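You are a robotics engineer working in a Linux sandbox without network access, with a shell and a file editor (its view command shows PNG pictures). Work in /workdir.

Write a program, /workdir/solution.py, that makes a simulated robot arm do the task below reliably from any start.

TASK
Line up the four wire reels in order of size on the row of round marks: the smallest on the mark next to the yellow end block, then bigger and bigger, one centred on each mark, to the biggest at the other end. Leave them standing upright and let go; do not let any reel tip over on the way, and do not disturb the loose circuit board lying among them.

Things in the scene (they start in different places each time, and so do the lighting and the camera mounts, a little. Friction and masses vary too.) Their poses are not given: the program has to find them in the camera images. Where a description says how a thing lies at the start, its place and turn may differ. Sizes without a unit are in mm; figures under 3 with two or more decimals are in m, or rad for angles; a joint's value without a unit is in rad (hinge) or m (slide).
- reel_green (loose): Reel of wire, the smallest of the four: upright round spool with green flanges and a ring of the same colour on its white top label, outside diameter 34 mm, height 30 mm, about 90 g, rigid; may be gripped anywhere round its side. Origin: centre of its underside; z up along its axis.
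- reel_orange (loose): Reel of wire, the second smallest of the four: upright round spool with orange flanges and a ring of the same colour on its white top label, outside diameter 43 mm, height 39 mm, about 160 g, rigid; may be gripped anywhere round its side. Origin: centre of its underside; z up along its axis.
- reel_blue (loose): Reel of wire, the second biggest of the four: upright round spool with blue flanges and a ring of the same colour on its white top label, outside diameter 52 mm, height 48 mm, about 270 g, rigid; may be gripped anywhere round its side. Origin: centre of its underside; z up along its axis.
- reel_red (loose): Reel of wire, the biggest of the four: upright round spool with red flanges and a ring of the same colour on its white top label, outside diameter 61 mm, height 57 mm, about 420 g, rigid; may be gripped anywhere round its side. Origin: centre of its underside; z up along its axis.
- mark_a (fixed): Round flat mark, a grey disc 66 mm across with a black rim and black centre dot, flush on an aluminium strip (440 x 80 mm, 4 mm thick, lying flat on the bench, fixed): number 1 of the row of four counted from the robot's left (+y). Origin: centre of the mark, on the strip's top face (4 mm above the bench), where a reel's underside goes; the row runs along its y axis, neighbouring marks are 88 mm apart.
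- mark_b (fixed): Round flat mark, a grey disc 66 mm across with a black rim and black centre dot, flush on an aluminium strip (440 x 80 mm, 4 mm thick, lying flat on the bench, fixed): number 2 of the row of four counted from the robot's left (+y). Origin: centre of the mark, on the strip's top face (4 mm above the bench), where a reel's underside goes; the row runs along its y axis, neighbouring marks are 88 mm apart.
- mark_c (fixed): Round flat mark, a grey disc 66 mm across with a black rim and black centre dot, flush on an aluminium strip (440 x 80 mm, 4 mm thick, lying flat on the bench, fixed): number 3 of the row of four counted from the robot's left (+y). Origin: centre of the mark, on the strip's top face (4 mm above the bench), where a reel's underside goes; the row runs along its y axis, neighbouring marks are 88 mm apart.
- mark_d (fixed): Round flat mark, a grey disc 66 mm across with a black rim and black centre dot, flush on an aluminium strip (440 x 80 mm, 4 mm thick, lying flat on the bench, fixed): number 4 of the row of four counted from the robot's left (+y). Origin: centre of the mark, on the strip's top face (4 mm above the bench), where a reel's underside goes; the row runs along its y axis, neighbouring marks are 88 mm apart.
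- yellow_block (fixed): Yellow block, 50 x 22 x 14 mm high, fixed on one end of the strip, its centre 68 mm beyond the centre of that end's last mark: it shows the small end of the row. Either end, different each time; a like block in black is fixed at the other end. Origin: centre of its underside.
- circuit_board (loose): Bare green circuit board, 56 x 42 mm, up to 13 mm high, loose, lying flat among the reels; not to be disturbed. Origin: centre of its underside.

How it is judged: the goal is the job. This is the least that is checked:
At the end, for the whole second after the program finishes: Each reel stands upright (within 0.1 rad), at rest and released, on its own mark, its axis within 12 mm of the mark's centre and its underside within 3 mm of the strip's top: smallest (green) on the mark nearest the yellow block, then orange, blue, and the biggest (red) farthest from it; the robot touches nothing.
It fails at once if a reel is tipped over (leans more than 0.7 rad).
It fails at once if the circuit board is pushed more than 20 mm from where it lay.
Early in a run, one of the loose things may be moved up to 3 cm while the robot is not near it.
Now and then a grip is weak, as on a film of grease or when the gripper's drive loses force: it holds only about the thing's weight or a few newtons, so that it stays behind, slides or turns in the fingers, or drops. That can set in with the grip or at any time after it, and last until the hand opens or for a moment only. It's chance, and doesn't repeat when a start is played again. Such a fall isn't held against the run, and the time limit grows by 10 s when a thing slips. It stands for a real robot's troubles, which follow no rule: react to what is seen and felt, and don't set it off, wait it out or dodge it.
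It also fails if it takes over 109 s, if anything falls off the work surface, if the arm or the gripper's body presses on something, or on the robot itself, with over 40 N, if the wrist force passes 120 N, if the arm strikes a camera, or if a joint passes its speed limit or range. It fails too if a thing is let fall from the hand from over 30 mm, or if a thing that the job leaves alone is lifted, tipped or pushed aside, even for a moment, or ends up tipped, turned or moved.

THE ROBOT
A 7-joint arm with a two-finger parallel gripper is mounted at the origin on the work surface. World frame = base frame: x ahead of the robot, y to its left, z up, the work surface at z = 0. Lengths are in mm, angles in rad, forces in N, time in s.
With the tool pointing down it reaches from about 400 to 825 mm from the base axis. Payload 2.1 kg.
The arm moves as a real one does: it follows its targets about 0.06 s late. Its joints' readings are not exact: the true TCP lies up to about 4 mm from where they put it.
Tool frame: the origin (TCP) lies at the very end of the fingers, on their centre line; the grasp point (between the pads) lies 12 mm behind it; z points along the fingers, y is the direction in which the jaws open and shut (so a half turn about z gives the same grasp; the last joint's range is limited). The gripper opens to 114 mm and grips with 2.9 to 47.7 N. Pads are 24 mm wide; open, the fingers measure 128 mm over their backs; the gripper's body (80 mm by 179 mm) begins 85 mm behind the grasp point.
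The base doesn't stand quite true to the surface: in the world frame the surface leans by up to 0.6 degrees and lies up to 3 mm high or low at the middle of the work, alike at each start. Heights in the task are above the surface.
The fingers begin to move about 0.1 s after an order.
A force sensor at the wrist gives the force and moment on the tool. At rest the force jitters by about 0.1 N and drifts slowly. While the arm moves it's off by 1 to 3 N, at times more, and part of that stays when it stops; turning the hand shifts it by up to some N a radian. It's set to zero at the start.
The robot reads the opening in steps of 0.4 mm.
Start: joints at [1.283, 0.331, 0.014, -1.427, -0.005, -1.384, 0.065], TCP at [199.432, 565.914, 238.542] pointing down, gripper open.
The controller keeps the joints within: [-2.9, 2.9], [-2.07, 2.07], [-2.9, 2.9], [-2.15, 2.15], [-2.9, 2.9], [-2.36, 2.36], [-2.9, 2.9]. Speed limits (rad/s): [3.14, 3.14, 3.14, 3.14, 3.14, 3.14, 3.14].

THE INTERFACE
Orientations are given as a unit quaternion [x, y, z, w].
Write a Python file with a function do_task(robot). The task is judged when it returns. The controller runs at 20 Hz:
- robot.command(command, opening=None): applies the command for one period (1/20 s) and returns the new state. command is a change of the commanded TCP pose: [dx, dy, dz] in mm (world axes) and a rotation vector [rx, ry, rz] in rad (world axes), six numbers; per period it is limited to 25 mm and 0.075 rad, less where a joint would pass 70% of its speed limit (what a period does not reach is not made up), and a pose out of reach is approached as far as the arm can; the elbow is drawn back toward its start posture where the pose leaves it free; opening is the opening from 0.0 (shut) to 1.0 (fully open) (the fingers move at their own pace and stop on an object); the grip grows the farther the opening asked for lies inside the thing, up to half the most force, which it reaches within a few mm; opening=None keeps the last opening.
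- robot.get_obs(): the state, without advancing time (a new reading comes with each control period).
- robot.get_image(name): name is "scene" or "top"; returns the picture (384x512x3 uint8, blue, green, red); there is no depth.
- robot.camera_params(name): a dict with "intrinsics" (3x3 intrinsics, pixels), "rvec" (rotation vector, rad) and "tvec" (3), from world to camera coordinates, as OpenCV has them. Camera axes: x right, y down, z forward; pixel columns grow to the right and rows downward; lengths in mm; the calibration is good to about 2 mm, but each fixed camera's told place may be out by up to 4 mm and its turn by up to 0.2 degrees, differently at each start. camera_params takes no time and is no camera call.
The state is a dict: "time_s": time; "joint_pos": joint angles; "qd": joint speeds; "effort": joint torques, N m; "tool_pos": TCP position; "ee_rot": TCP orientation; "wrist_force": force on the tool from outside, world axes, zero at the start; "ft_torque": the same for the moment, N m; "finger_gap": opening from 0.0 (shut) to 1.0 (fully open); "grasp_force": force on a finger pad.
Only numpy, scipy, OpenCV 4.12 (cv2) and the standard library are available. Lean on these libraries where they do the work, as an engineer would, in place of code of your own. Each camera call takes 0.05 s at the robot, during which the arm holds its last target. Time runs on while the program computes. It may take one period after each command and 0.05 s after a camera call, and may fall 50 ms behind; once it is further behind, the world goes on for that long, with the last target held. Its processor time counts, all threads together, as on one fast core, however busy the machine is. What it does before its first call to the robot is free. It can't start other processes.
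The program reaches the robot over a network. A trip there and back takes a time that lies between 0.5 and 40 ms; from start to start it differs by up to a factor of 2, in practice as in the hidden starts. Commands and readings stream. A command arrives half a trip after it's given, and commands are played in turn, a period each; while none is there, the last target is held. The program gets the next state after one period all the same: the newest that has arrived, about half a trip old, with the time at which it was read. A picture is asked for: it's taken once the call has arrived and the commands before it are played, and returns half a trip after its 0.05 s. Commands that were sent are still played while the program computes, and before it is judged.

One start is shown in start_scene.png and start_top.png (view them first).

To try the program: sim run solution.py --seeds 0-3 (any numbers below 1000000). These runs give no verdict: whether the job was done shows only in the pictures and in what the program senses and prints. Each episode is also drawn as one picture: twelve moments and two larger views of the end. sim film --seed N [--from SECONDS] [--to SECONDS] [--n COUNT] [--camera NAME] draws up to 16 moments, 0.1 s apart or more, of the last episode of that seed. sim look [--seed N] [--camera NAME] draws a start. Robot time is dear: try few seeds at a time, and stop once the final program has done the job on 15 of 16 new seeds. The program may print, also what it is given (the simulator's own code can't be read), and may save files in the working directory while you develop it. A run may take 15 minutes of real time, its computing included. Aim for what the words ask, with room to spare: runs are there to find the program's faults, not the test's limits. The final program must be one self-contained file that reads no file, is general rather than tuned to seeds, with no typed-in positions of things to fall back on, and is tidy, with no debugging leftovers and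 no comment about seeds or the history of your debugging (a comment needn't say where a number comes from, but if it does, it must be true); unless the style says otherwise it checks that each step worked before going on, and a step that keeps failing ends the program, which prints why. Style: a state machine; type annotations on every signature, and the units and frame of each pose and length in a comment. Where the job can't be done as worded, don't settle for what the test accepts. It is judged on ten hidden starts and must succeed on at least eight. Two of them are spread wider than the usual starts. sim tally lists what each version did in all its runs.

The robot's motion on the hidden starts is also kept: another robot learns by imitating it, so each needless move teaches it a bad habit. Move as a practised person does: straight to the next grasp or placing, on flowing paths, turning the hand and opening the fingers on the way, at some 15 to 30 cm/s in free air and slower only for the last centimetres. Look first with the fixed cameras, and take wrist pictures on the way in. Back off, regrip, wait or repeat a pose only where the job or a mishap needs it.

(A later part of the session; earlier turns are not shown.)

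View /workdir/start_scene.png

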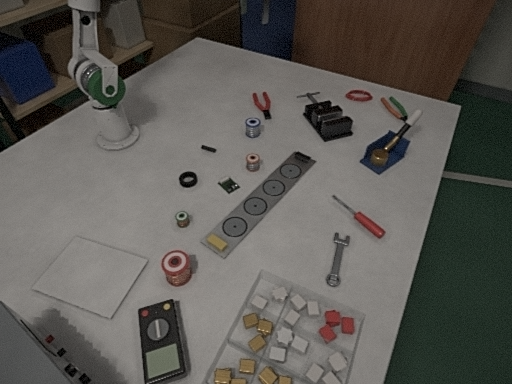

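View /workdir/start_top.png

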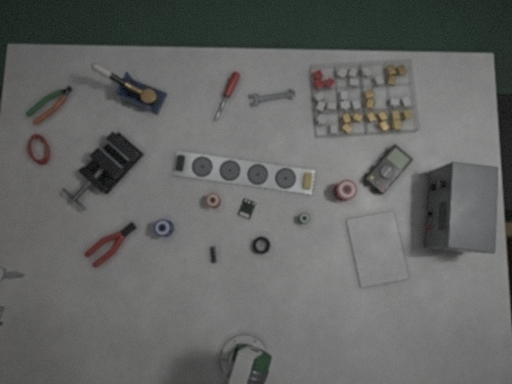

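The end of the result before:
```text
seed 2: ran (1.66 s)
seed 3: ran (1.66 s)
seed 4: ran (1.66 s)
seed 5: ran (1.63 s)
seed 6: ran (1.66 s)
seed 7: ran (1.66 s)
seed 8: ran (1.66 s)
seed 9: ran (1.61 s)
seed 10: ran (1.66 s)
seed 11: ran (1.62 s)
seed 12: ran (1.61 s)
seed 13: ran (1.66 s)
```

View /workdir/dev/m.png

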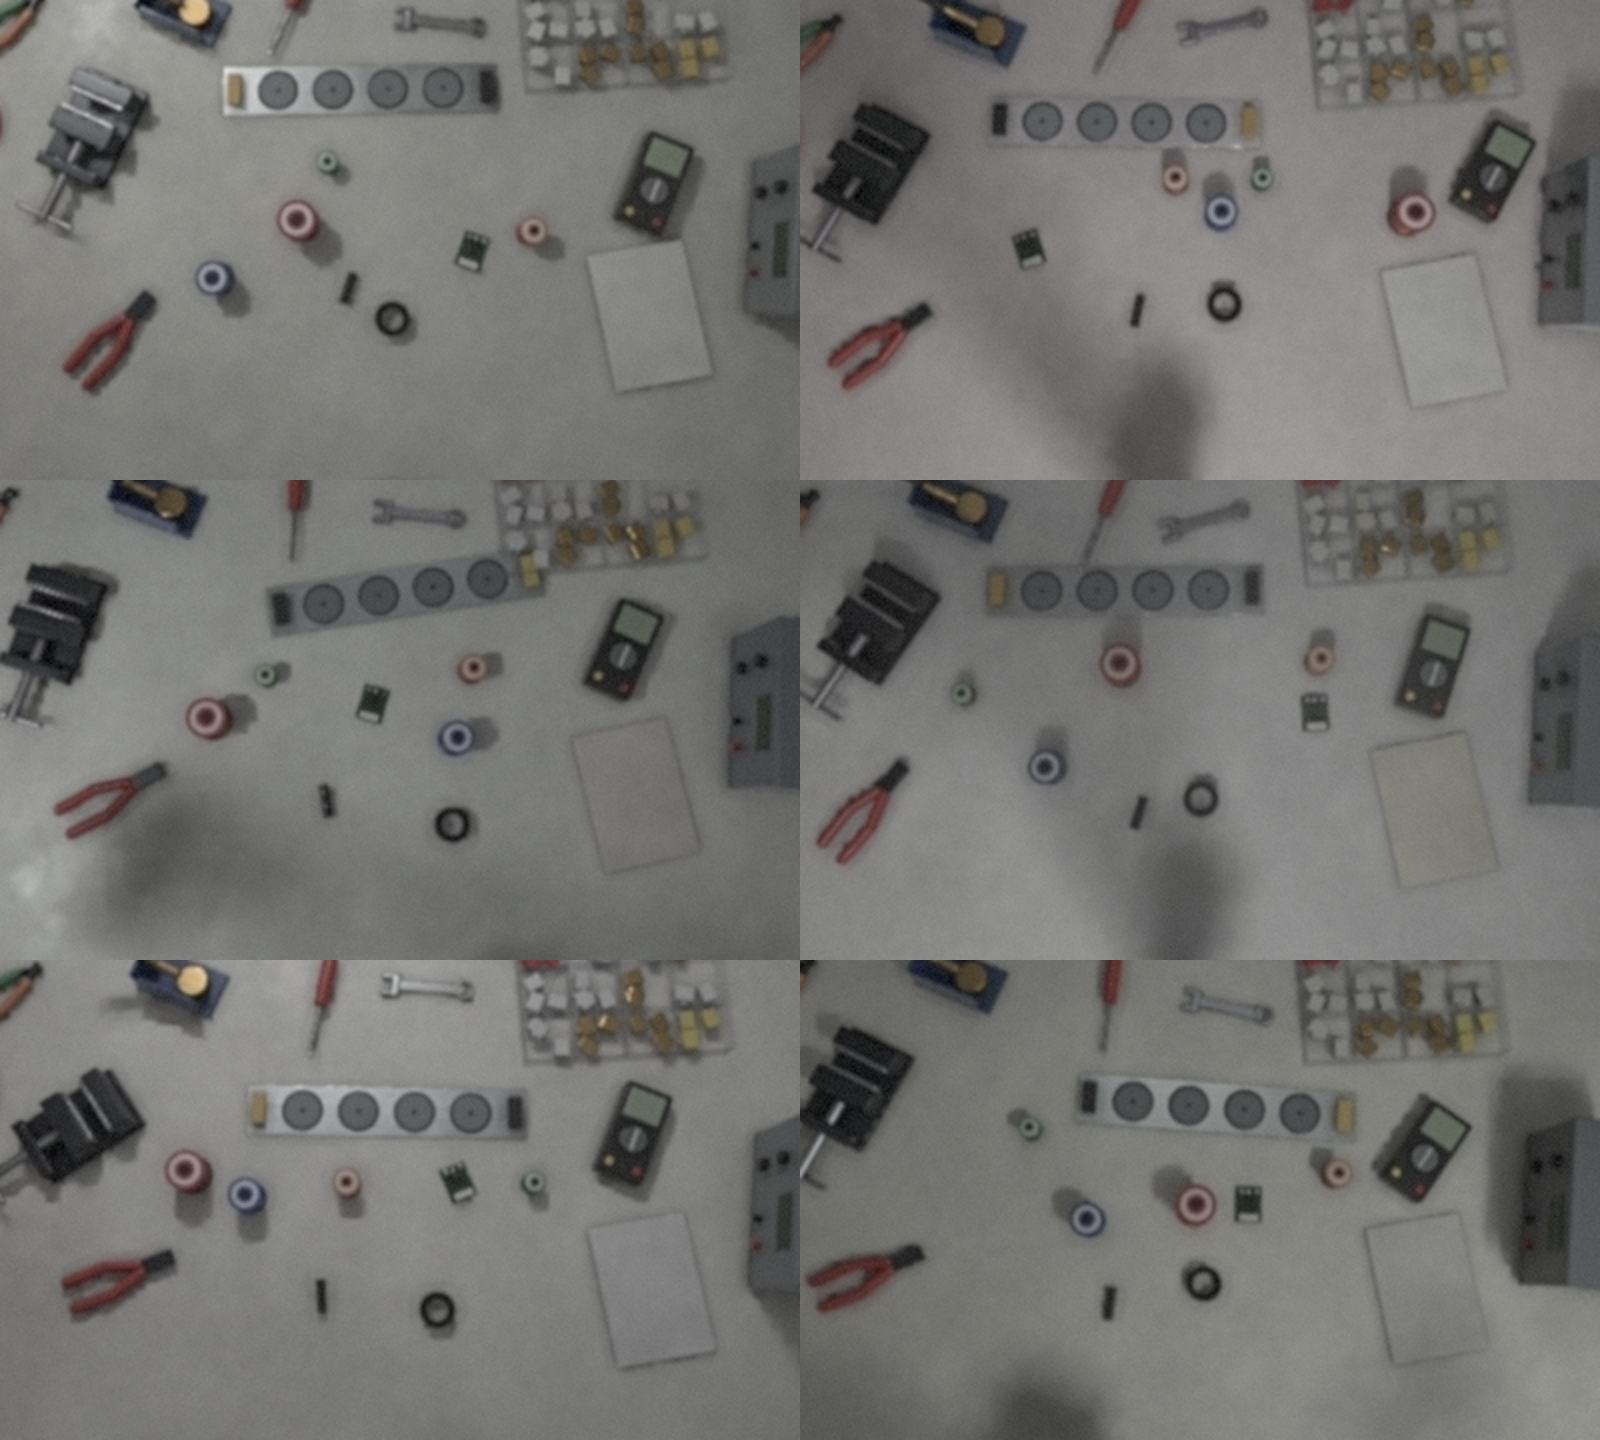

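```bash
cd /workdir; cat > dev/u.py <<'E'
import cv2,glob,pickle,numpy as np
caps=[pickle.load(open(f,'rb')) for f in sorted(glob.glob('/workdir/dev/cap_*.pkl'))]
def rect(im,p,z,x0,y0,n,m,s):
    R=cv2.Rodrigues(p['rvec'])[0];P=p['intrinsics']@np.c_[R,p['tvec']]
    A=np.array([[s,0,x0],[0,s,y0],[0,0,z],[0,0,1.]])
    return cv2.warpPerspective(im,P@A,(n,m),flags=cv2.INTER_CUBIC|cv2.WARP_INVERSE_MAP)
E
cat > dev/a.py <<'E'
from u import *
REELS={'g':(17,30),'o':(21.5,39),'b':(26,48),'r':(30.5,57)}
rows=[];prof={k:[] for k in REELS}
for d in caps:
    row=[];row2=[]
    im=np.mean(d['top'],0).astype('f4')
    for k,(r,h) in REELS.items():
        s=1.5
        I=rect(im,d['top_p'],h,300,-450,260,600,s)
        g=I.mean(2)
        n=int(r/s)+1;yy,xx=np.mgrid[-n:n+1,-n:n+1];rr=np.hypot(xx,yy)*s/r
        T=cv2.GaussianBlur(np.where(rr<.36,0,np.where(rr<.75,1,.3)).astype('f4'),(0,0),2)
        c=cv2.matchTemplate(g,T,cv2.TM_CCOEFF_NORMED,mask=(rr<=.95).astype('f4'))
        ch=I/g[...,None];ch-=np.median(ch,(0,1))
        dirn={'g':[-.5,1,-.5],'o':[-.8,-.1,.9],'b':[1,-.4,-.6],'r':[-.5,-.5,1]}[k]
        col=cv2.filter2D((ch@np.array(dirn)).astype('f4'),-1,((rr<1)/(rr<1).sum()).astype('f4'))[n:-n,n:-n]
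        c=np.nan_to_num(c)*(col>.04)
        j,i=np.unravel_index(c.argmax(),c.shape);x,y=300+(i+n)*s,-450+(j+n)*s
        print(k,x,y,round(c.max(),2),end=' | ')
        row.append(rect(im,d['top_p'],h,x-1.5*r,y-1.5*r,110,110,3*r/110))
        row2.append(rect(np.mean(d['scene'],0).astype('f4'),d['scene_p'],h,x-1.5*r,y-1.5*r,110,110,3*r/110))
    print()
    rows.append(np.hstack(row+row2))
cv2.imwrite('m.png',np.hstack([np.vstack(rows[:7]),np.vstack(rows[7:14])])*1.4)
E
cd dev; python3 a.py
```

View /workdir/dev/m.png

```text
g 508.5 -298.5 0.71 | o 471.0 -79.5 0.87 | b 372.0 316.5 0.84 | r 433.5 -151.5 0.87 | 
g 397.5 223.5 0.83 | o 517.5 84.0 0.86 | b 450.0 -180.0 0.85 | r 508.5 -12.0 0.89 | 
g 553.5 -121.5 0.79 | o 550.5 13.5 0.85 | b 498.0 -57.0 0.87 | r 499.5 -348.0 0.88 | 
g 534.0 -234.0 0.72 | o 352.5 246.0 0.84 | b 414.0 -102.0 0.85 | r 351.0 334.5 0.86 | 
g 516.0 166.5 0.72 | o 522.0 -151.5 0.86 | b 415.5 -121.5 0.86 | r 448.5 249.0 0.89 | 
g 555.0 97.5 0.7 | o 453.0 -219.0 0.83 | b 370.5 262.5 0.86 | r 460.5 139.5 0.88 | 
g 558.0 213.0 0.74 | o 499.5 -259.5 0.8 | b 418.5 118.5 0.86 | r 444.0 -42.0 0.89 | 
g 484.5 -222.0 0.73 | o 475.5 61.5 0.83 | b 451.5 211.5 0.84 | r 484.5 300.0 0.89 | 
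g 495.0 318.0 0.71 | o 555.0 -228.0 0.82 | b 385.5 183.0 0.82 | r 540.0 76.5 0.89 | 
g 478.5 -238.5 0.77 | o 429.0 -54.0 0.88 | b 529.5 -45.0 0.85 | r 442.5 48.0 0.9 | 
g 417.0 -64.5 0.74 | o 424.5 34.5 0.83 | b 436.5 -163.5 0.85 | r 420.0 171.0 0.88 | 
g 531.0 231.0 0.62 | o 469.5 -222.0 0.83 | b 499.5 33.0 0.83 | r 543.0 -132.0 0.88 | 
g 505.5 -208.5 0.74 | o 502.5 216.0 0.87 | b 547.5 99.0 0.87 | r 376.5 -249.0 0.88 | 
g 400.5 -127.5 0.77 | o 519.0 70.5 0.85 | b 505.5 261.0 0.86 | r 444.0 186.0 0.9 | 
[ WARN:0@2.936] global loadsave.cpp:1063 imwrite_ Unsupported depth image for selected encoder is fallbacked to CV_8U.
```

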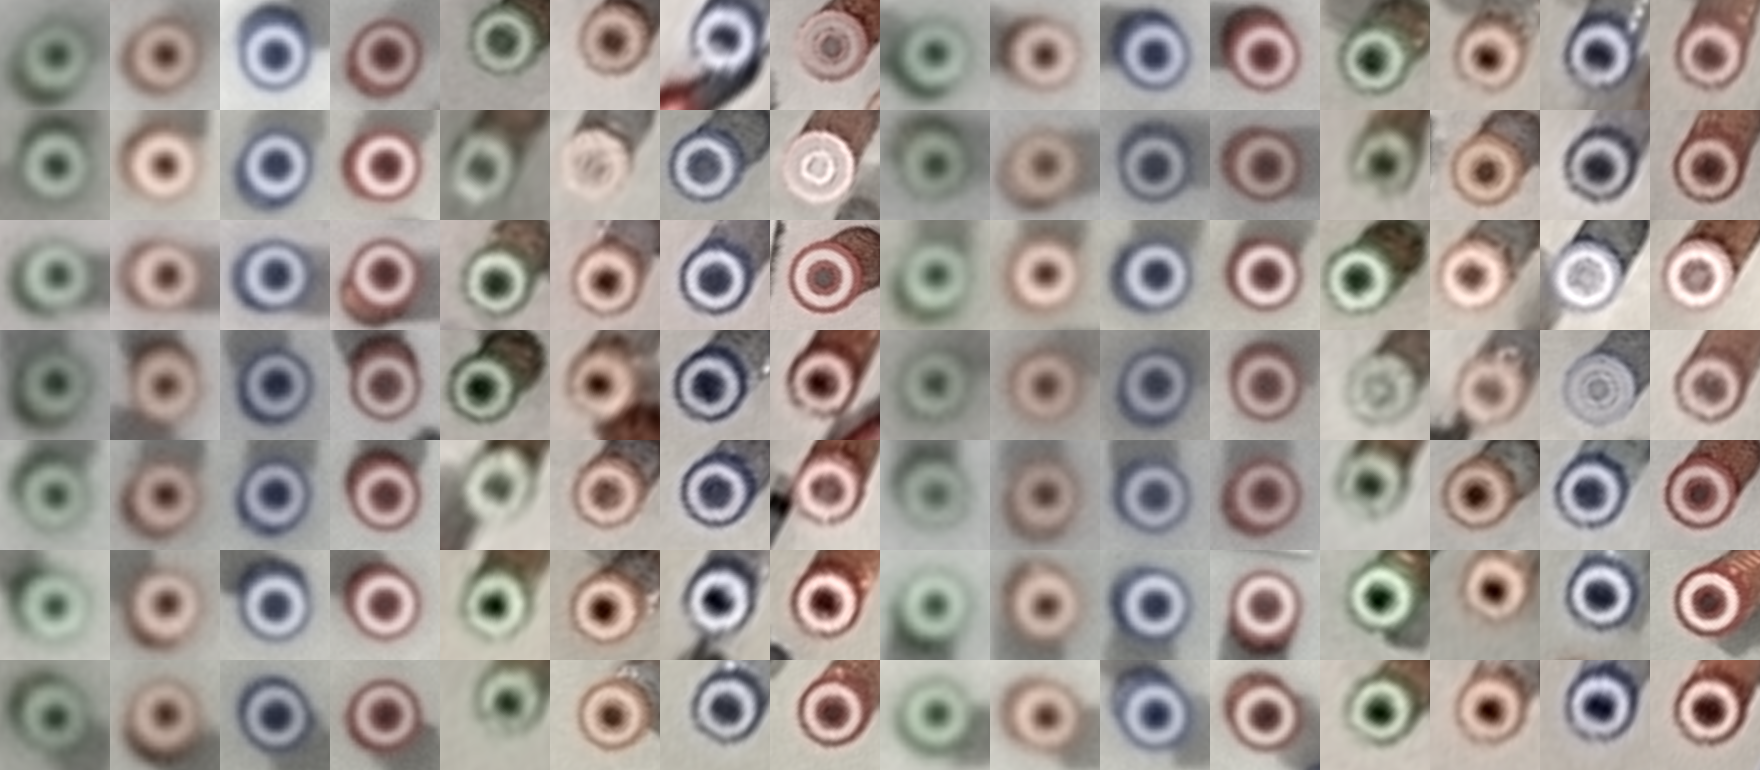

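```bash
cd /workdir/dev; cat >> a.py <<'E'
A=np.array(rows).astype('f4')
yy,xx=np.mgrid[:110,:110];rr=np.hypot(xx-55,yy-55)*3/110
np.set_printoptions(precision=2,linewidth=200,suppress=True)
for i,k in enumerate(REELS):
    M=A[:,:,110*i:110*i+110];M=M/np.median(M[:,rr>1.35],1)[:,None,None,:]
    print(k);print(np.array([M[:,(rr>=a)&(rr<a+.1)].mean((0,1)) for a in np.arange(0,1.3,.1)]).T)
    print((M[:,rr<.95].mean(1)/M[:,rr<.95].mean((1,2))[:,None]-1).T)
d=caps[7]
out=[]
for z in (0,25,50,75,100):
    out.append(np.vstack([rect(np.mean(d[c],0).astype('f4'),d[c+'_p'],z,250,-600,330,600,2) for c in ('top','scene')]))
o=np.hstack(out)*1.5
o[::50]=o[::50]*.7+60;o[:,::55]=o[:,::55]*.7+60
cv2.imwrite('m.png',o)
E
python3 a.py 2>/dev/null| tail -n +15
```

View /workdir/dev/m.png

```text
g
[[0.39 0.45 0.57 0.72 0.85 0.94 0.95 0.89 0.82 0.77 0.76 0.8  0.84]
 [0.45 0.52 0.64 0.77 0.9  0.98 0.99 0.93 0.86 0.81 0.79 0.82 0.86]
 [0.38 0.45 0.56 0.71 0.84 0.92 0.93 0.88 0.82 0.77 0.76 0.8  0.84]]
[[-0.02 -0.   -0.01 -0.02 -0.02 -0.01 -0.01 -0.01 -0.03 -0.   -0.01 -0.02 -0.02 -0.02]
 [ 0.04  0.03  0.04  0.04  0.04  0.04  0.04  0.04  0.04  0.04  0.03  0.03  0.04  0.05]
 [-0.02 -0.03 -0.03 -0.02 -0.02 -0.04 -0.03 -0.03 -0.01 -0.04 -0.02 -0.02 -0.02 -0.03]]
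o
[[0.28 0.37 0.51 0.68 0.84 0.95 0.97 0.9  0.81 0.75 0.75 0.79 0.84]
 [0.33 0.42 0.56 0.72 0.88 0.98 1.   0.93 0.84 0.78 0.77 0.81 0.85]
 [0.46 0.55 0.68 0.84 0.99 1.09 1.1  1.03 0.93 0.86 0.84 0.86 0.88]]
[[-0.07 -0.06 -0.06 -0.08 -0.07 -0.06 -0.07 -0.06 -0.08 -0.05 -0.06 -0.07 -0.07 -0.07]
 [-0.03 -0.03 -0.02 -0.02 -0.04 -0.03 -0.03 -0.03 -0.02 -0.03 -0.03 -0.03 -0.03 -0.03]
 [ 0.1   0.08  0.08  0.1   0.11  0.09  0.1   0.09  0.09  0.08  0.09  0.1   0.1   0.1 ]]
b
[[0.44 0.46 0.53 0.68 0.9  1.08 1.13 1.   0.81 0.73 0.78 0.85 0.89]
 [0.33 0.35 0.42 0.58 0.8  0.99 1.03 0.9  0.72 0.65 0.72 0.8  0.86]
 [0.3  0.32 0.39 0.55 0.78 0.97 1.01 0.88 0.7  0.63 0.7  0.8  0.86]]
[[ 0.09  0.1   0.08  0.09  0.09  0.08  0.09  0.1   0.05  0.09  0.08  0.07  0.08  0.1 ]
 [-0.03 -0.04 -0.02 -0.03 -0.04 -0.03 -0.03 -0.04 -0.02 -0.03 -0.03 -0.03 -0.03 -0.03]
 [-0.06 -0.06 -0.06 -0.06 -0.05 -0.05 -0.06 -0.07 -0.04 -0.06 -0.05 -0.04 -0.05 -0.07]]
r
[[0.31 0.33 0.39 0.53 0.75 0.97 1.02 0.88 0.67 0.61 0.7  0.79 0.85]
 [0.31 0.33 0.39 0.53 0.75 0.96 1.01 0.87 0.67 0.62 0.71 0.79 0.85]
 [0.46 0.49 0.56 0.69 0.89 1.08 1.13 1.   0.81 0.75 0.81 0.86 0.88]]
[[-0.07 -0.05 -0.05 -0.06 -0.06 -0.04 -0.05 -0.05 -0.07 -0.03 -0.05 -0.07 -0.05 -0.05]
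 [-0.06 -0.06 -0.05 -0.05 -0.07 -0.06 -0.07 -0.07 -0.05 -0.06 -0.05 -0.06 -0.05 -0.05]
 [ 0.13  0.11  0.1   0.1   0.13  0.1   0.12  0.13  0.12  0.08  0.1   0.13  0.1   0.1 ]]
```

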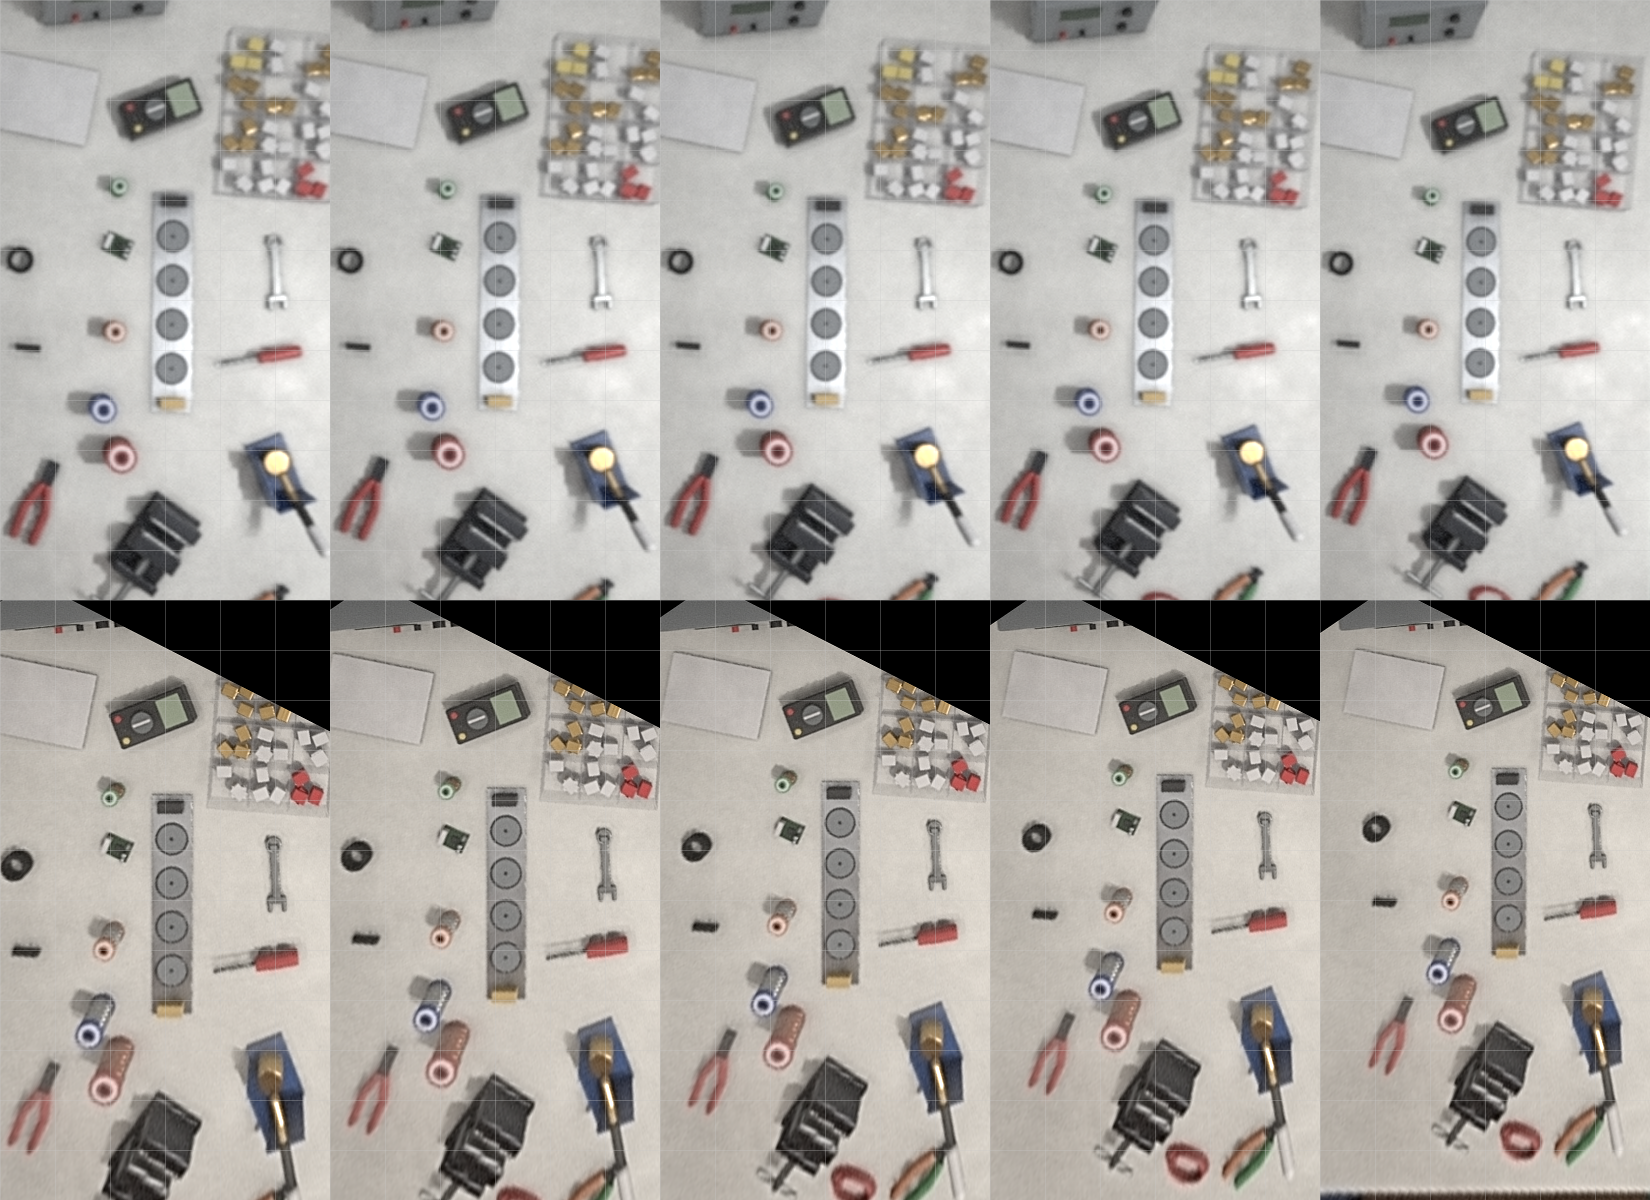

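```bash
cd /workdir; cat > dev/p1.py <<'E'
"""Line up four wire reels by size on a row of marks.

Units and frames: lengths are in mm, angles in rad, forces in N, times in s. Every position is
in the world frame (x ahead of the robot, y to its left, z up from the bench) unless its comment
says otherwise. The tool always points down; "yaw" is the world direction in which the jaws move.
"""
from __future__ import annotations

import itertools
from collections import Counter, deque
from dataclasses import dataclass, field
from enum import Enum, auto
from typing import Any, Callable, Iterator, Optional, Sequence

import cv2
import numpy as np
from scipy import ndimage
from scipy.spatial.transform import Rotation

Array = np.ndarray

# The things on the bench (mm).
REEL_TYPES = (  # smallest first: name, radius, height, tint of the top against the bench (B, G, R)
    ("green", 17.0, 30.0, (-0.016, 0.039, -0.024)),
    ("orange", 21.5, 39.0, (-0.066, -0.028, 0.094)),
    ("blue", 26.0, 48.0, (0.086, -0.031, -0.055)),
    ("red", 30.5, 57.0, (-0.055, -0.060, 0.115)),
)
MARK_RADIUS = 33.0
MARK_OFFSETS = 88.0 * np.array([-1.5, -0.5, 0.5, 1.5])  # along the row, from its middle
BLOCK_OFFSET = 200.0  # along the row, from its middle
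BLOCK_TOP = 18.0
STRIP_TOP = 4.0
BOARD_SIZE = (42.0, 56.0)
BOARD_HEIGHT = 13.0
LOW_CLUTTER = 20.0  # height assumed for a small unknown thing
TALL_CLUTTER = 80.0  # height assumed for a bulky one

# Vision.
CAMERAS = ("top", "scene")
PIXEL = 2.0  # mm per pixel of a plan view
AREA_CENTRE = np.array([550.0, 0.0])  # mm: the part of the bench in reach, searched for things
AREA_HALF = (300.0, 540.0)  # mm: its half size in x and y
BLUR = 3.0  # mm: how soft the cameras are at the bench
SCENE_WEIGHT = 0.4  # share of the scene camera where the two cameras disagree
MIN_MATCH = 0.5  # least correlation for a pattern searched in a clear view
SURE_MATCH = 0.75  # least correlation where the arm may be in the way
TRACK_RANGE = 40.0  # mm: how far from its last place a thing is followed


class StepFailed(Exception):
    """The job cannot go on; the message says why."""


@dataclass(eq=False)
class Thing:
    """A loose thing, taken as an upright cylinder."""

    name: str
    radius: float  # mm
    height: float  # mm
    xy: Array = field(default_factory=lambda: np.zeros(2))  # mm, world: its axis
    seen_at: float = 0.0  # s
    looks: dict[str, Array] = field(default_factory=dict)  # camera -> plan view of it


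@dataclass(eq=False)
class Reel(Thing):
    """A reel and how far its part of the job has come."""

    tint: Array = field(default_factory=lambda: np.zeros(3))
    mark: Array = field(default_factory=lambda: np.zeros(2))  # mm, world: where it belongs
    placed: bool = False
    checked: bool = False  # seen standing on its mark

    @property
    def grip_z(self) -> float:
        """Height of the fingertips over the reel's underside (mm); the pads hold its upper half."""
        return max(0.42 * self.height, BOARD_HEIGHT + 1.0)


def unit(angle: Any) -> Array:
    """Horizontal unit vector(s) for world angle(s) in rad."""
    return np.stack([np.cos(angle), np.sin(angle)], axis=-1)


def heading(vector: Array) -> float:
    """World angle (rad) of a horizontal vector."""
    return float(np.arctan2(vector[1], vector[0]))


def length(vectors: Array) -> Any:
    """Length of a vector, or of each vector along the last axis."""
    return np.linalg.norm(vectors, axis=-1)


# ---------------------------------------------------------------------------------------------
# Vision
# ---------------------------------------------------------------------------------------------

@dataclass
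class Plan:
    """A picture redrawn as a map of a level plane: columns run along world x, rows along y."""

    image: Array
    origin: Array  # mm, world: where pixel (0, 0) lies

    def to_world(self, pixel: Any) -> Array:
        """World xy (mm) of (column, row)."""
        return self.origin + PIXEL * np.asarray(pixel, float)

    def to_pixel(self, xy: Array) -> Array:
        """(column, row) of world xy (mm)."""
        return (xy - self.origin) / PIXEL

    def at(self, xy: Array) -> Array:
        """Values of a one-channel map at world points (mm)."""
        pixel = self.to_pixel(xy)
        return ndimage.map_coordinates(self.image, [pixel[..., 1], pixel[..., 0]], order=1,
                                       mode="nearest")

    def match(self, pattern: Array, mask: Optional[Array] = None) -> Plan:
        """Map of the correlation with a square pattern centred on each point."""
        score = cv2.matchTemplate(self.image, pattern, cv2.TM_CCOEFF_NORMED, mask=mask)
        score[~(np.abs(score) <= 1.001)] = 0.0
        return Plan(score, self.to_world([len(pattern) // 2] * 2))

    def peaks(self, count: int) -> list[tuple[float, Array]]:
        """The highest local maxima, best first, as (value, world xy in mm)."""
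        is_peak = self.image == cv2.dilate(self.image, np.ones((15, 15), np.uint8))
        rows, columns = np.nonzero(is_peak[1:-1, 1:-1] & (self.image[1:-1, 1:-1] > 0))
        found = []
        for i in np.argsort(-self.image[rows + 1, columns + 1])[:count]:
            around = self.image[rows[i]:rows[i] + 3, columns[i]:columns[i] + 3]
            fine = [0.5 * (c - a) / max(2 * b - a - c, 1e-6)
                    for a, b, c in (around[1], around[:, 1])]
            found.append((float(around[1, 1]),
                          self.to_world(np.add([columns[i] + 1, rows[i] + 1], fine))))
        return found


class View:
    """A picture from a fixed camera, with its colours divided by the bench's."""

    def __init__(self, camera: str, image: Array, params: dict[str, Array], shift: Array) -> None:
        self.camera = camera
        self.shift = shift  # mm, world xy: correction added to the places this camera reports
        turn = cv2.Rodrigues(np.asarray(params["rvec"], float))[0]
        self.projection = np.asarray(params["intrinsics"]) @ np.c_[turn, params["tvec"]]
        self.image = image.astype(np.float32)
        bench = self.plan(AREA_CENTRE, (200.0, 300.0), 0.0).image[::8, ::8]
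        self.image /= np.maximum(np.median(bench, axis=(0, 1)), 1.0)

    def plan(self, centre: Array, half: Any, z: float, grey: bool = False) -> Plan:
        """Map of the plane at height z, out to `half` in x and y from `centre` (mm, world)."""
        reach = np.ceil(np.broadcast_to(half, 2) / PIXEL).astype(int)
        origin = centre - PIXEL * reach
        x, y = origin - self.shift
        to_world = np.array([[PIXEL, 0, x], [0, PIXEL, y], [0, 0, z], [0, 0, 1]])
        image = cv2.warpPerspective(self.image, self.projection @ to_world,
                                    (2 * reach + 1).tolist(), borderValue=(1, 1, 1),
                                    flags=cv2.INTER_LINEAR | cv2.WARP_INVERSE_MAP)
        return Plan(cv2.cvtColor(image, cv2.COLOR_BGR2GRAY) if grey else image, origin)


def match_rings(plan: Plan, edges: Sequence[float], levels: Sequence[float], out_to: float) -> Plan:
    """Correlate a grey map with rings of the given brightness (radii `edges`, `out_to` in mm)."""
    reach = int(out_to / PIXEL)
    radius = PIXEL * np.hypot(*np.mgrid[-reach:reach + 1, -reach:reach + 1])
    pattern = levels[0] + sum(step * 0.5 * (1 + np.tanh((radius - edge) / BLUR))
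                              for edge, step in zip(edges, np.diff(levels)))
    return plan.match(pattern.astype(np.float32), (radius <= out_to).astype(np.float32))


def find_marks(view: View) -> Optional[Array]:
    """Centres of the four marks (mm, world xy) from right to left, or None."""
    plan = view.plan(AREA_CENTRE, AREA_HALF, STRIP_TOP, grey=True)
    plain = match_rings(plan, (MARK_RADIUS - 4, MARK_RADIUS), (0.55, 0.1, 1.0), MARK_RADIUS + 6)
    rims = match_rings(plan, (MARK_RADIUS - 4, MARK_RADIUS), (0.55, 0.1, 0.55), MARK_RADIUS + 6)
    score = Plan(np.maximum(plain.image, rims.image), plain.origin)
    spots = np.array([xy for _, xy in score.peaks(16)]).reshape(-1, 2)
    best_value, best_row = MIN_MATCH, None
    for a, b in itertools.combinations(sorted(spots, key=lambda xy: xy[1]), 2):
        if abs(length(b - a) - np.ptp(MARK_OFFSETS)) > 8.0:
            continue
        row = spots[length(np.linspace(a, b, 4)[:, None] - spots).argmin(axis=1)]
        along, middle = np.polyfit(MARK_OFFSETS, row, 1)
        fitted = middle + np.outer(MARK_OFFSETS, along / length(along))
        value = score.at(row).mean()
        if length(row - fitted).max() < 5.0 and value > best_value:
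            best_value, best_row = value, fitted
    return best_row


def order_from_yellow(views: Sequence[View], marks: Array) -> Optional[Array]:
    """The marks (mm, world xy) starting at the yellow block, or None if neither end is yellow."""
    along = unit(heading(marks[-1] - marks[0]))
    yellowness = []
    for side in (-1, 1):
        block = marks.mean(axis=0) + side * BLOCK_OFFSET * along
        blue, green, red = np.mean([view.plan(block, 6.0, BLOCK_TOP).image for view in views],
                                   axis=(0, 1, 2))
        yellowness.append((red + green) / 2 - blue)
    if abs(yellowness[0] - yellowness[1]) < 0.06:
        return None
    return marks if yellowness[0] > yellowness[1] else marks[::-1]


def reel_candidates(view: View, reel: Reel, centre: Array, half: Any) -> list[tuple[float, Array]]:
    """Places (mm, world xy) within `half` of `centre` that look like this reel's top, best first."""
    radius = reel.radius
    plan = view.plan(centre, np.add(half, radius), reel.height, grey=True)
    score = match_rings(plan, (0.42 * radius, 0.8 * radius), (0.3, 1.2, 0.5), 0.9 * radius)
    found = []
    for value, xy in score.peaks(30):
        if value < MIN_MATCH:
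            break
        colour = view.plan(xy, 0.7 * radius, reel.height).image.mean(axis=(0, 1))
        tint_error = length(colour / colour.mean() - 1 - reel.tint) / length(reel.tint)
        found.append((value - 0.8 * max(tint_error - 0.4, 0.0), xy))
    return sorted((c for c in found if c[0] >= MIN_MATCH), key=lambda c: -c[0])


def find_reels(view: View, reels: Sequence[Reel]) -> Optional[list[Array]]:
    """One distinct place (mm, world xy) for each reel, or None."""
    options = [reel_candidates(view, reel, AREA_CENTRE, AREA_HALF)[:3] for reel in reels]
    distinct = [choice for choice in itertools.product(*options)
                if all(length(a[1] - b[1]) > 30.0 for a, b in itertools.combinations(choice, 2))]
    if not distinct:
        return None
    return [xy for _, xy in max(distinct, key=lambda choice: sum(value for value, _ in choice))]


def remember_look(view: View, thing: Thing) -> None:
    """Keep how the thing looks from this camera, to follow it by."""
    thing.looks[view.camera] = view.plan(thing.xy, thing.radius + 6.0, thing.height).image


def follow_look(view: View, thing: Thing) -> Optional[Array]:
    """Where the thing now stands (mm, world xy), or None if it is not plainly in view."""
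    if view.camera not in thing.looks:
        return None
    plan = view.plan(thing.xy, thing.radius + 6.0 + TRACK_RANGE, thing.height)
    best = plan.match(thing.looks[view.camera]).peaks(1)
    return best[0][1] if best and best[0][0] >= SURE_MATCH else None


class Clutter:
    """The circuit board, and maps of the distance (mm) to all else that stands on the bench."""

    def __init__(self, view: View, reels: Sequence[Reel]) -> None:
        plan = view.plan(AREA_CENTRE, AREA_HALF, BOARD_HEIGHT)
        colour = cv2.GaussianBlur(plan.image, (0, 0), 1.0)
        grey = cv2.cvtColor(colour, cv2.COLOR_BGR2GRAY)
        bench = ndimage.median_filter(grey[::10, ::10], 13)
        dark = grey < 0.55 * cv2.resize(bench, grey.shape[::-1])
        coloured = np.abs(colour[..., 2] - colour[..., 0]) > 0.25 * grey
        mask = (dark | coloured).astype(np.uint8)
        for reel in reels:
            for xy, radius in ((reel.xy, reel.radius + 12.0), (reel.mark, MARK_RADIUS + 8.0)):
                cv2.circle(mask, plan.to_pixel(xy).round().astype(int).tolist(),
                           round(radius / PIXEL), 0, cv2.FILLED)
        mask = cv2.morphologyEx(mask, cv2.MORPH_CLOSE, np.ones((3, 3), np.uint8))
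        blobs = [cv2.convexHull(outline) for outline in
                 cv2.findContours(mask, cv2.RETR_EXTERNAL, cv2.CHAIN_APPROX_SIMPLE)[0]]
        blobs = [blob for blob in blobs if cv2.contourArea(blob) * PIXEL ** 2 > 100.0]

        self.board: Optional[Thing] = None
        likeness = [self._board_likeness(colour, blob) for blob in blobs]
        if max(likeness, default=0.0) > 0.02:
            centre = cv2.minAreaRect(blobs.pop(int(np.argmax(likeness))))[0]
            self.board = Thing("circuit board", float(np.hypot(*BOARD_SIZE)) / 2, BOARD_HEIGHT,
                               plan.to_world(centre))
        self.any = self._distance_map(plan, blobs)
        self.tall = self._distance_map(
            plan, [blob for blob in blobs if min(cv2.minAreaRect(blob)[1]) * PIXEL > 70.0])

    @staticmethod
    def _board_likeness(colour: Array, blob: Array) -> float:
        """How green the blob is, or 0 if it has not the board's size."""
        centre, size, _ = cv2.minAreaRect(blob)
        if np.abs(PIXEL * np.sort(size) - BOARD_SIZE).max() > 16.0:
            return 0.0
        blue, green, red = cv2.getRectSubPix(colour, (13, 13), centre).mean(axis=(0, 1))
        return float(1 - (red + blue) / (2 * green))

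    @staticmethod
    def _distance_map(plan: Plan, blobs: Sequence[Array]) -> Plan:
        """Distance (mm) from each point of the plan to the nearest blob."""
        free = np.ones(plan.image.shape[:2], np.uint8)
        for blob in blobs:
            cv2.fillConvexPoly(free, blob, 0)
        distance = np.minimum(cv2.distanceTransform(free, cv2.DIST_L2, 5), 500.0)
        return Plan(PIXEL * distance, plan.origin)
E
cat > dev/t.py <<'E'
from u import caps
from p1 import *
import time
np.set_printoptions(precision=1,suppress=True,linewidth=200)
ims=[]
for d in caps:
    t=time.process_time()
    V={c:View(c,d[c][0],d[c+'_p'],np.zeros(2)) for c in CAMERAS}
    M={c:find_marks(V[c]) for c in CAMERAS}
    if M['scene'] is None or M['top'] is None: print('FAIL',M); continue
    df=(M['scene']-M['top']).mean(0)
    V['top'].shift=.4*df;V['scene'].shift=-.6*df
    m=order_from_yellow(list(V.values()),M['top']+.4*df)
    R=[Reel(n,r,h,tint=np.array(t_)) for n,r,h,t_ in REEL_TYPES]
    for r,xy,k in zip(R,find_reels(V['top'],R),m): r.xy=xy;r.mark=k
    C=Clutter(V['top'],R)
    print('df',df,'m0',m[0],'board',C.board and C.board.xy,'t %.2f'%(time.process_time()-t))
    for r in R:
        c=reel_candidates(V['top'],r,AREA_CENTRE,AREA_HALF); s=reel_candidates(V['scene'],r,r.xy,40)
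        remember_look(V['scene'],r); f=follow_look(View('scene',d['scene'][1],d['scene_p'],V['scene'].shift),r)
        print('   ',r.name,r.xy,[round(float(a),2) for a,_ in c[:3]],'scene',[(round(float(a),2),b-r.xy) for a,b in s[:2]],f is not None)
    I=V['top'].plan(AREA_CENTRE,AREA_HALF,13).image*150
    I[C.any.image==0,0]=255;I[C.tall.image==0,2]=255
    if C.board: cv2.circle(I,C.any.to_pixel(C.board.xy).astype(int).tolist(),17,(0,255,0))
    cv2.circle(I,C.any.to_pixel(m[0]).astype(int).tolist(),17,(0,255,255))
    ims.append(I.clip(0,255).astype('u1'))
cv2.imwrite('m.png',np.vstack([np.hstack(ims[:7]),np.hstack(ims[7:14])]))
E
cd dev; python3 t.py
```

View /workdir/dev/m.png

```text
df [ 4.5 -8.8] m0 [559.1 173.7] board [ 737. -480.] t 0.28
    green [ 510.6 -302.1] [0.89, 0.53] scene [(0.95, array([-1.6,  2.4]))] True
    orange [472.7 -83.2] [0.91] scene [(0.93, array([-0.2,  0.6]))] True
    blue [373.6 312.9] [0.95] scene [(0.92, array([ 1.9, -3. ]))] True
    red [ 436.1 -155. ] [0.96] scene [(0.74, array([0.2, 1.3]))] True
df [-6.1  1.3] m0 [629.8 241.4] board [ 732. -410.] t 0.34
    green [395.5 224.4] [0.94] scene [(0.84, array([-0.6,  0.1]))] True
    orange [514.6  84.8] [0.93] scene [(0.72, array([-0.8, -0.4]))] True
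    blue [ 448.1 -179.4] [0.98, 0.56] scene [(0.95, array([-2.5, -0.2]))] True
    red [506.5 -10.9] [0.97] scene [] True
df [-0.6  3.6] m0 [647.7 -32.9] board [ 731. -469.] t 0.26
    green [ 554.1 -120.2] [0.93] scene [(0.97, array([0. , 0.2]))] True
    orange [551.   15.4] [0.9] scene [(0.96, array([ 0.2, -0.4]))] True
    blue [498.  -55.7] [0.98] scene [(0.97, array([-0.1, -0.4]))] True
    red [ 498.7 -347.3] [0.96] scene [(0.93, array([-0.2, -0.8]))] True
df [-6.8  1.3] m0 [601.9 169.3] board [ 806.9 -384.1] t 0.27
    green [ 531.7 -234.5] [0.9] scene [(0.77, array([-0.1,  1.5]))] True
    orange [350.1 247.1] [0.91] scene [(0.86, array([ 3.1, -2.1]))] True
    blue [ 412.3 -102. ] [0.98] scene [(0.95, array([1.1, 0.1]))] True
    red [348.5 335.4] [0.96] scene [(0.93, array([ 3.8, -3.3]))] True
df [ 1.3 -0.7] m0 [ 671.2 -183.5] board [ 728.9 -409.9] t 0.31
    green [516.7 166.6] [0.86] scene [(0.91, array([-0.2, -3.5]))] True
    orange [ 522.8 -151.7] [0.92] scene [(0.95, array([-0.8, -0. ]))] True
    blue [ 415.8 -122.3] [0.98, 0.53, 0.53] scene [(0.93, array([-0.9, -0.8]))] True
    red [449.3 249.2] [0.96] scene [(0.94, array([-0.2, -4.2]))] True
df [-1.5  2. ] m0 [671.7 182.3] board [ 731.8 -427.1] t 0.31
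    green [554.5  99.1] [0.82] scene [(0.88, array([ 1. , -2.5]))] True
    orange [ 453.4 -218.9] [0.91] scene [(0.95, array([-0.1,  1.4]))] True
    blue [370. 264.] [0.99, 0.54] scene [(0.94, array([ 3.4, -5.5]))] True
    red [459.7 139.9] [0.98] scene [(0.96, array([ 2.1, -3.3]))] True
df [ 4.4 -1.3] m0 [ 598.6 -206.8] board [ 456. -125.] t 0.29
    green [559.5 213.3] [0.87, 0.5] scene [(0.87, array([ 1.9, -5.2]))] True
    orange [ 501.4 -260.7] [0.9] scene [(0.96, array([-0.5,  2.2]))] True
    blue [420.6 118.5] [0.97, 0.54, 0.52] scene [(0.94, array([ 3. , -3.8]))] True
    red [445.7 -42.8] [0.97] scene [(0.95, array([ 1.5, -1.2]))] True
df [1.9 2.1] m0 [591.  136.7] board [ 731.  -425.3] t 0.26
    green [ 485.5 -222.1] [0.9] scene [(0.89, array([-3.3,  1.2]))] True
    orange [476.3  62.3] [0.92] scene [(0.92, array([-0.3, -0.7]))] True
    blue [451.8 211.9] [0.98] scene [(0.95, array([ 1.5, -1.7]))] True
    red [484.9 301.6] [0.96] scene [(0.94, array([ 2.3, -2.8]))] True
df [1.4 2.2] m0 [663.6 207.5] board [ 739.  -487.9] t 0.26
    green [495.3 318.8] [0.78] scene [(0.55, array([ 2.5, -2.6]))] True
    orange [ 555.  -227.5] [0.9] scene [(0.95, array([-0.6,  1.8]))] True
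    blue [385.4 185.1] [0.95] scene [(0.94, array([ 1.7, -1.8]))] True
    red [540.6  78.1] [0.97] scene [(0.95, array([ 0.9, -0.4]))] True
df [-7.1  2.3] m0 [679.5 -10.4] board [691. -79.] t 0.26
    green [ 476.  -237.5] [0.89] scene [(0.82, array([-1.6, -0.1]))] True
    orange [426.3 -53.6] [0.94] scene [(0.91, array([-0.9, -1. ]))] True
    blue [527.6 -44.2] [0.98, 0.66, 0.64] scene [(0.79, array([-1. , -0.7]))] True
    red [440.3  49.1] [0.97] scene [(0.78, array([-0.2, -1.3]))] True
df [2.3 4.1] m0 [576.2 113.3] board [ 737. -485.] t 0.26
    green [417.8 -63.6] [0.91] scene [(0.65, array([ 0.2, -0.7]))] True
    orange [425.7  36.8] [0.92] scene [(0.91, array([-0.3, -1. ]))] True
    blue [ 437.8 -162.4] [0.98] scene [(0.71, array([ 0. , -0.2]))] True
    red [421.6 173. ] [0.96] scene [(0.93, array([ 0.5, -2.4]))] True
df [-5.3 -0.9] m0 [ 650.6 -156.2] board [ 739. -486.] t 0.26
    green [529.  230.7] [0.82] scene [(0.86, array([ 2.4, -3.8]))] True
    orange [ 467.4 -222.8] [0.9] scene [(0.91, array([0.2, 1.2]))] True
    blue [496.9  33.5] [0.96] scene [(0.96, array([ 1.7, -1.3]))] True
    red [ 541.1 -133. ] [0.95] scene [(0.95, array([0.7, 0.5]))] True
df [ 2.2 -6.9] m0 [633.5 274.5] board None t 0.26
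    green [ 506.3 -211.8] [0.91] scene [(0.85, array([0.1, 3.9])), (0.51, array([ 9.8, 21.7]))] True
    orange [504.  213.3] [0.93, 0.52] scene [(0.92, array([ 2.3, -2.2]))] True
    blue [548.4  96.1] [0.98] scene [(0.97, array([ 1.5, -0.1]))] True
    red [ 377.5 -251.5] [0.97] scene [(0.95, array([0.9, 3.8]))] True
df [ 1.2 -2. ] m0 [615.5  51.3] board [ 417.2 -256.7] t 0.27
    green [ 401.7 -129.1] [0.91] scene [(0.83, array([-0.1,  0.9]))] True
    orange [519.9  70.3] [0.93] scene [(0.92, array([ 1. , -1.6]))] True
    blue [506.  259.8] [0.98, 0.57, 0.52] scene [(0.96, array([ 1.8, -3.7]))] True
    red [444.3 185.8] [0.98] scene [(0.96, array([ 1.7, -3. ]))] True
```

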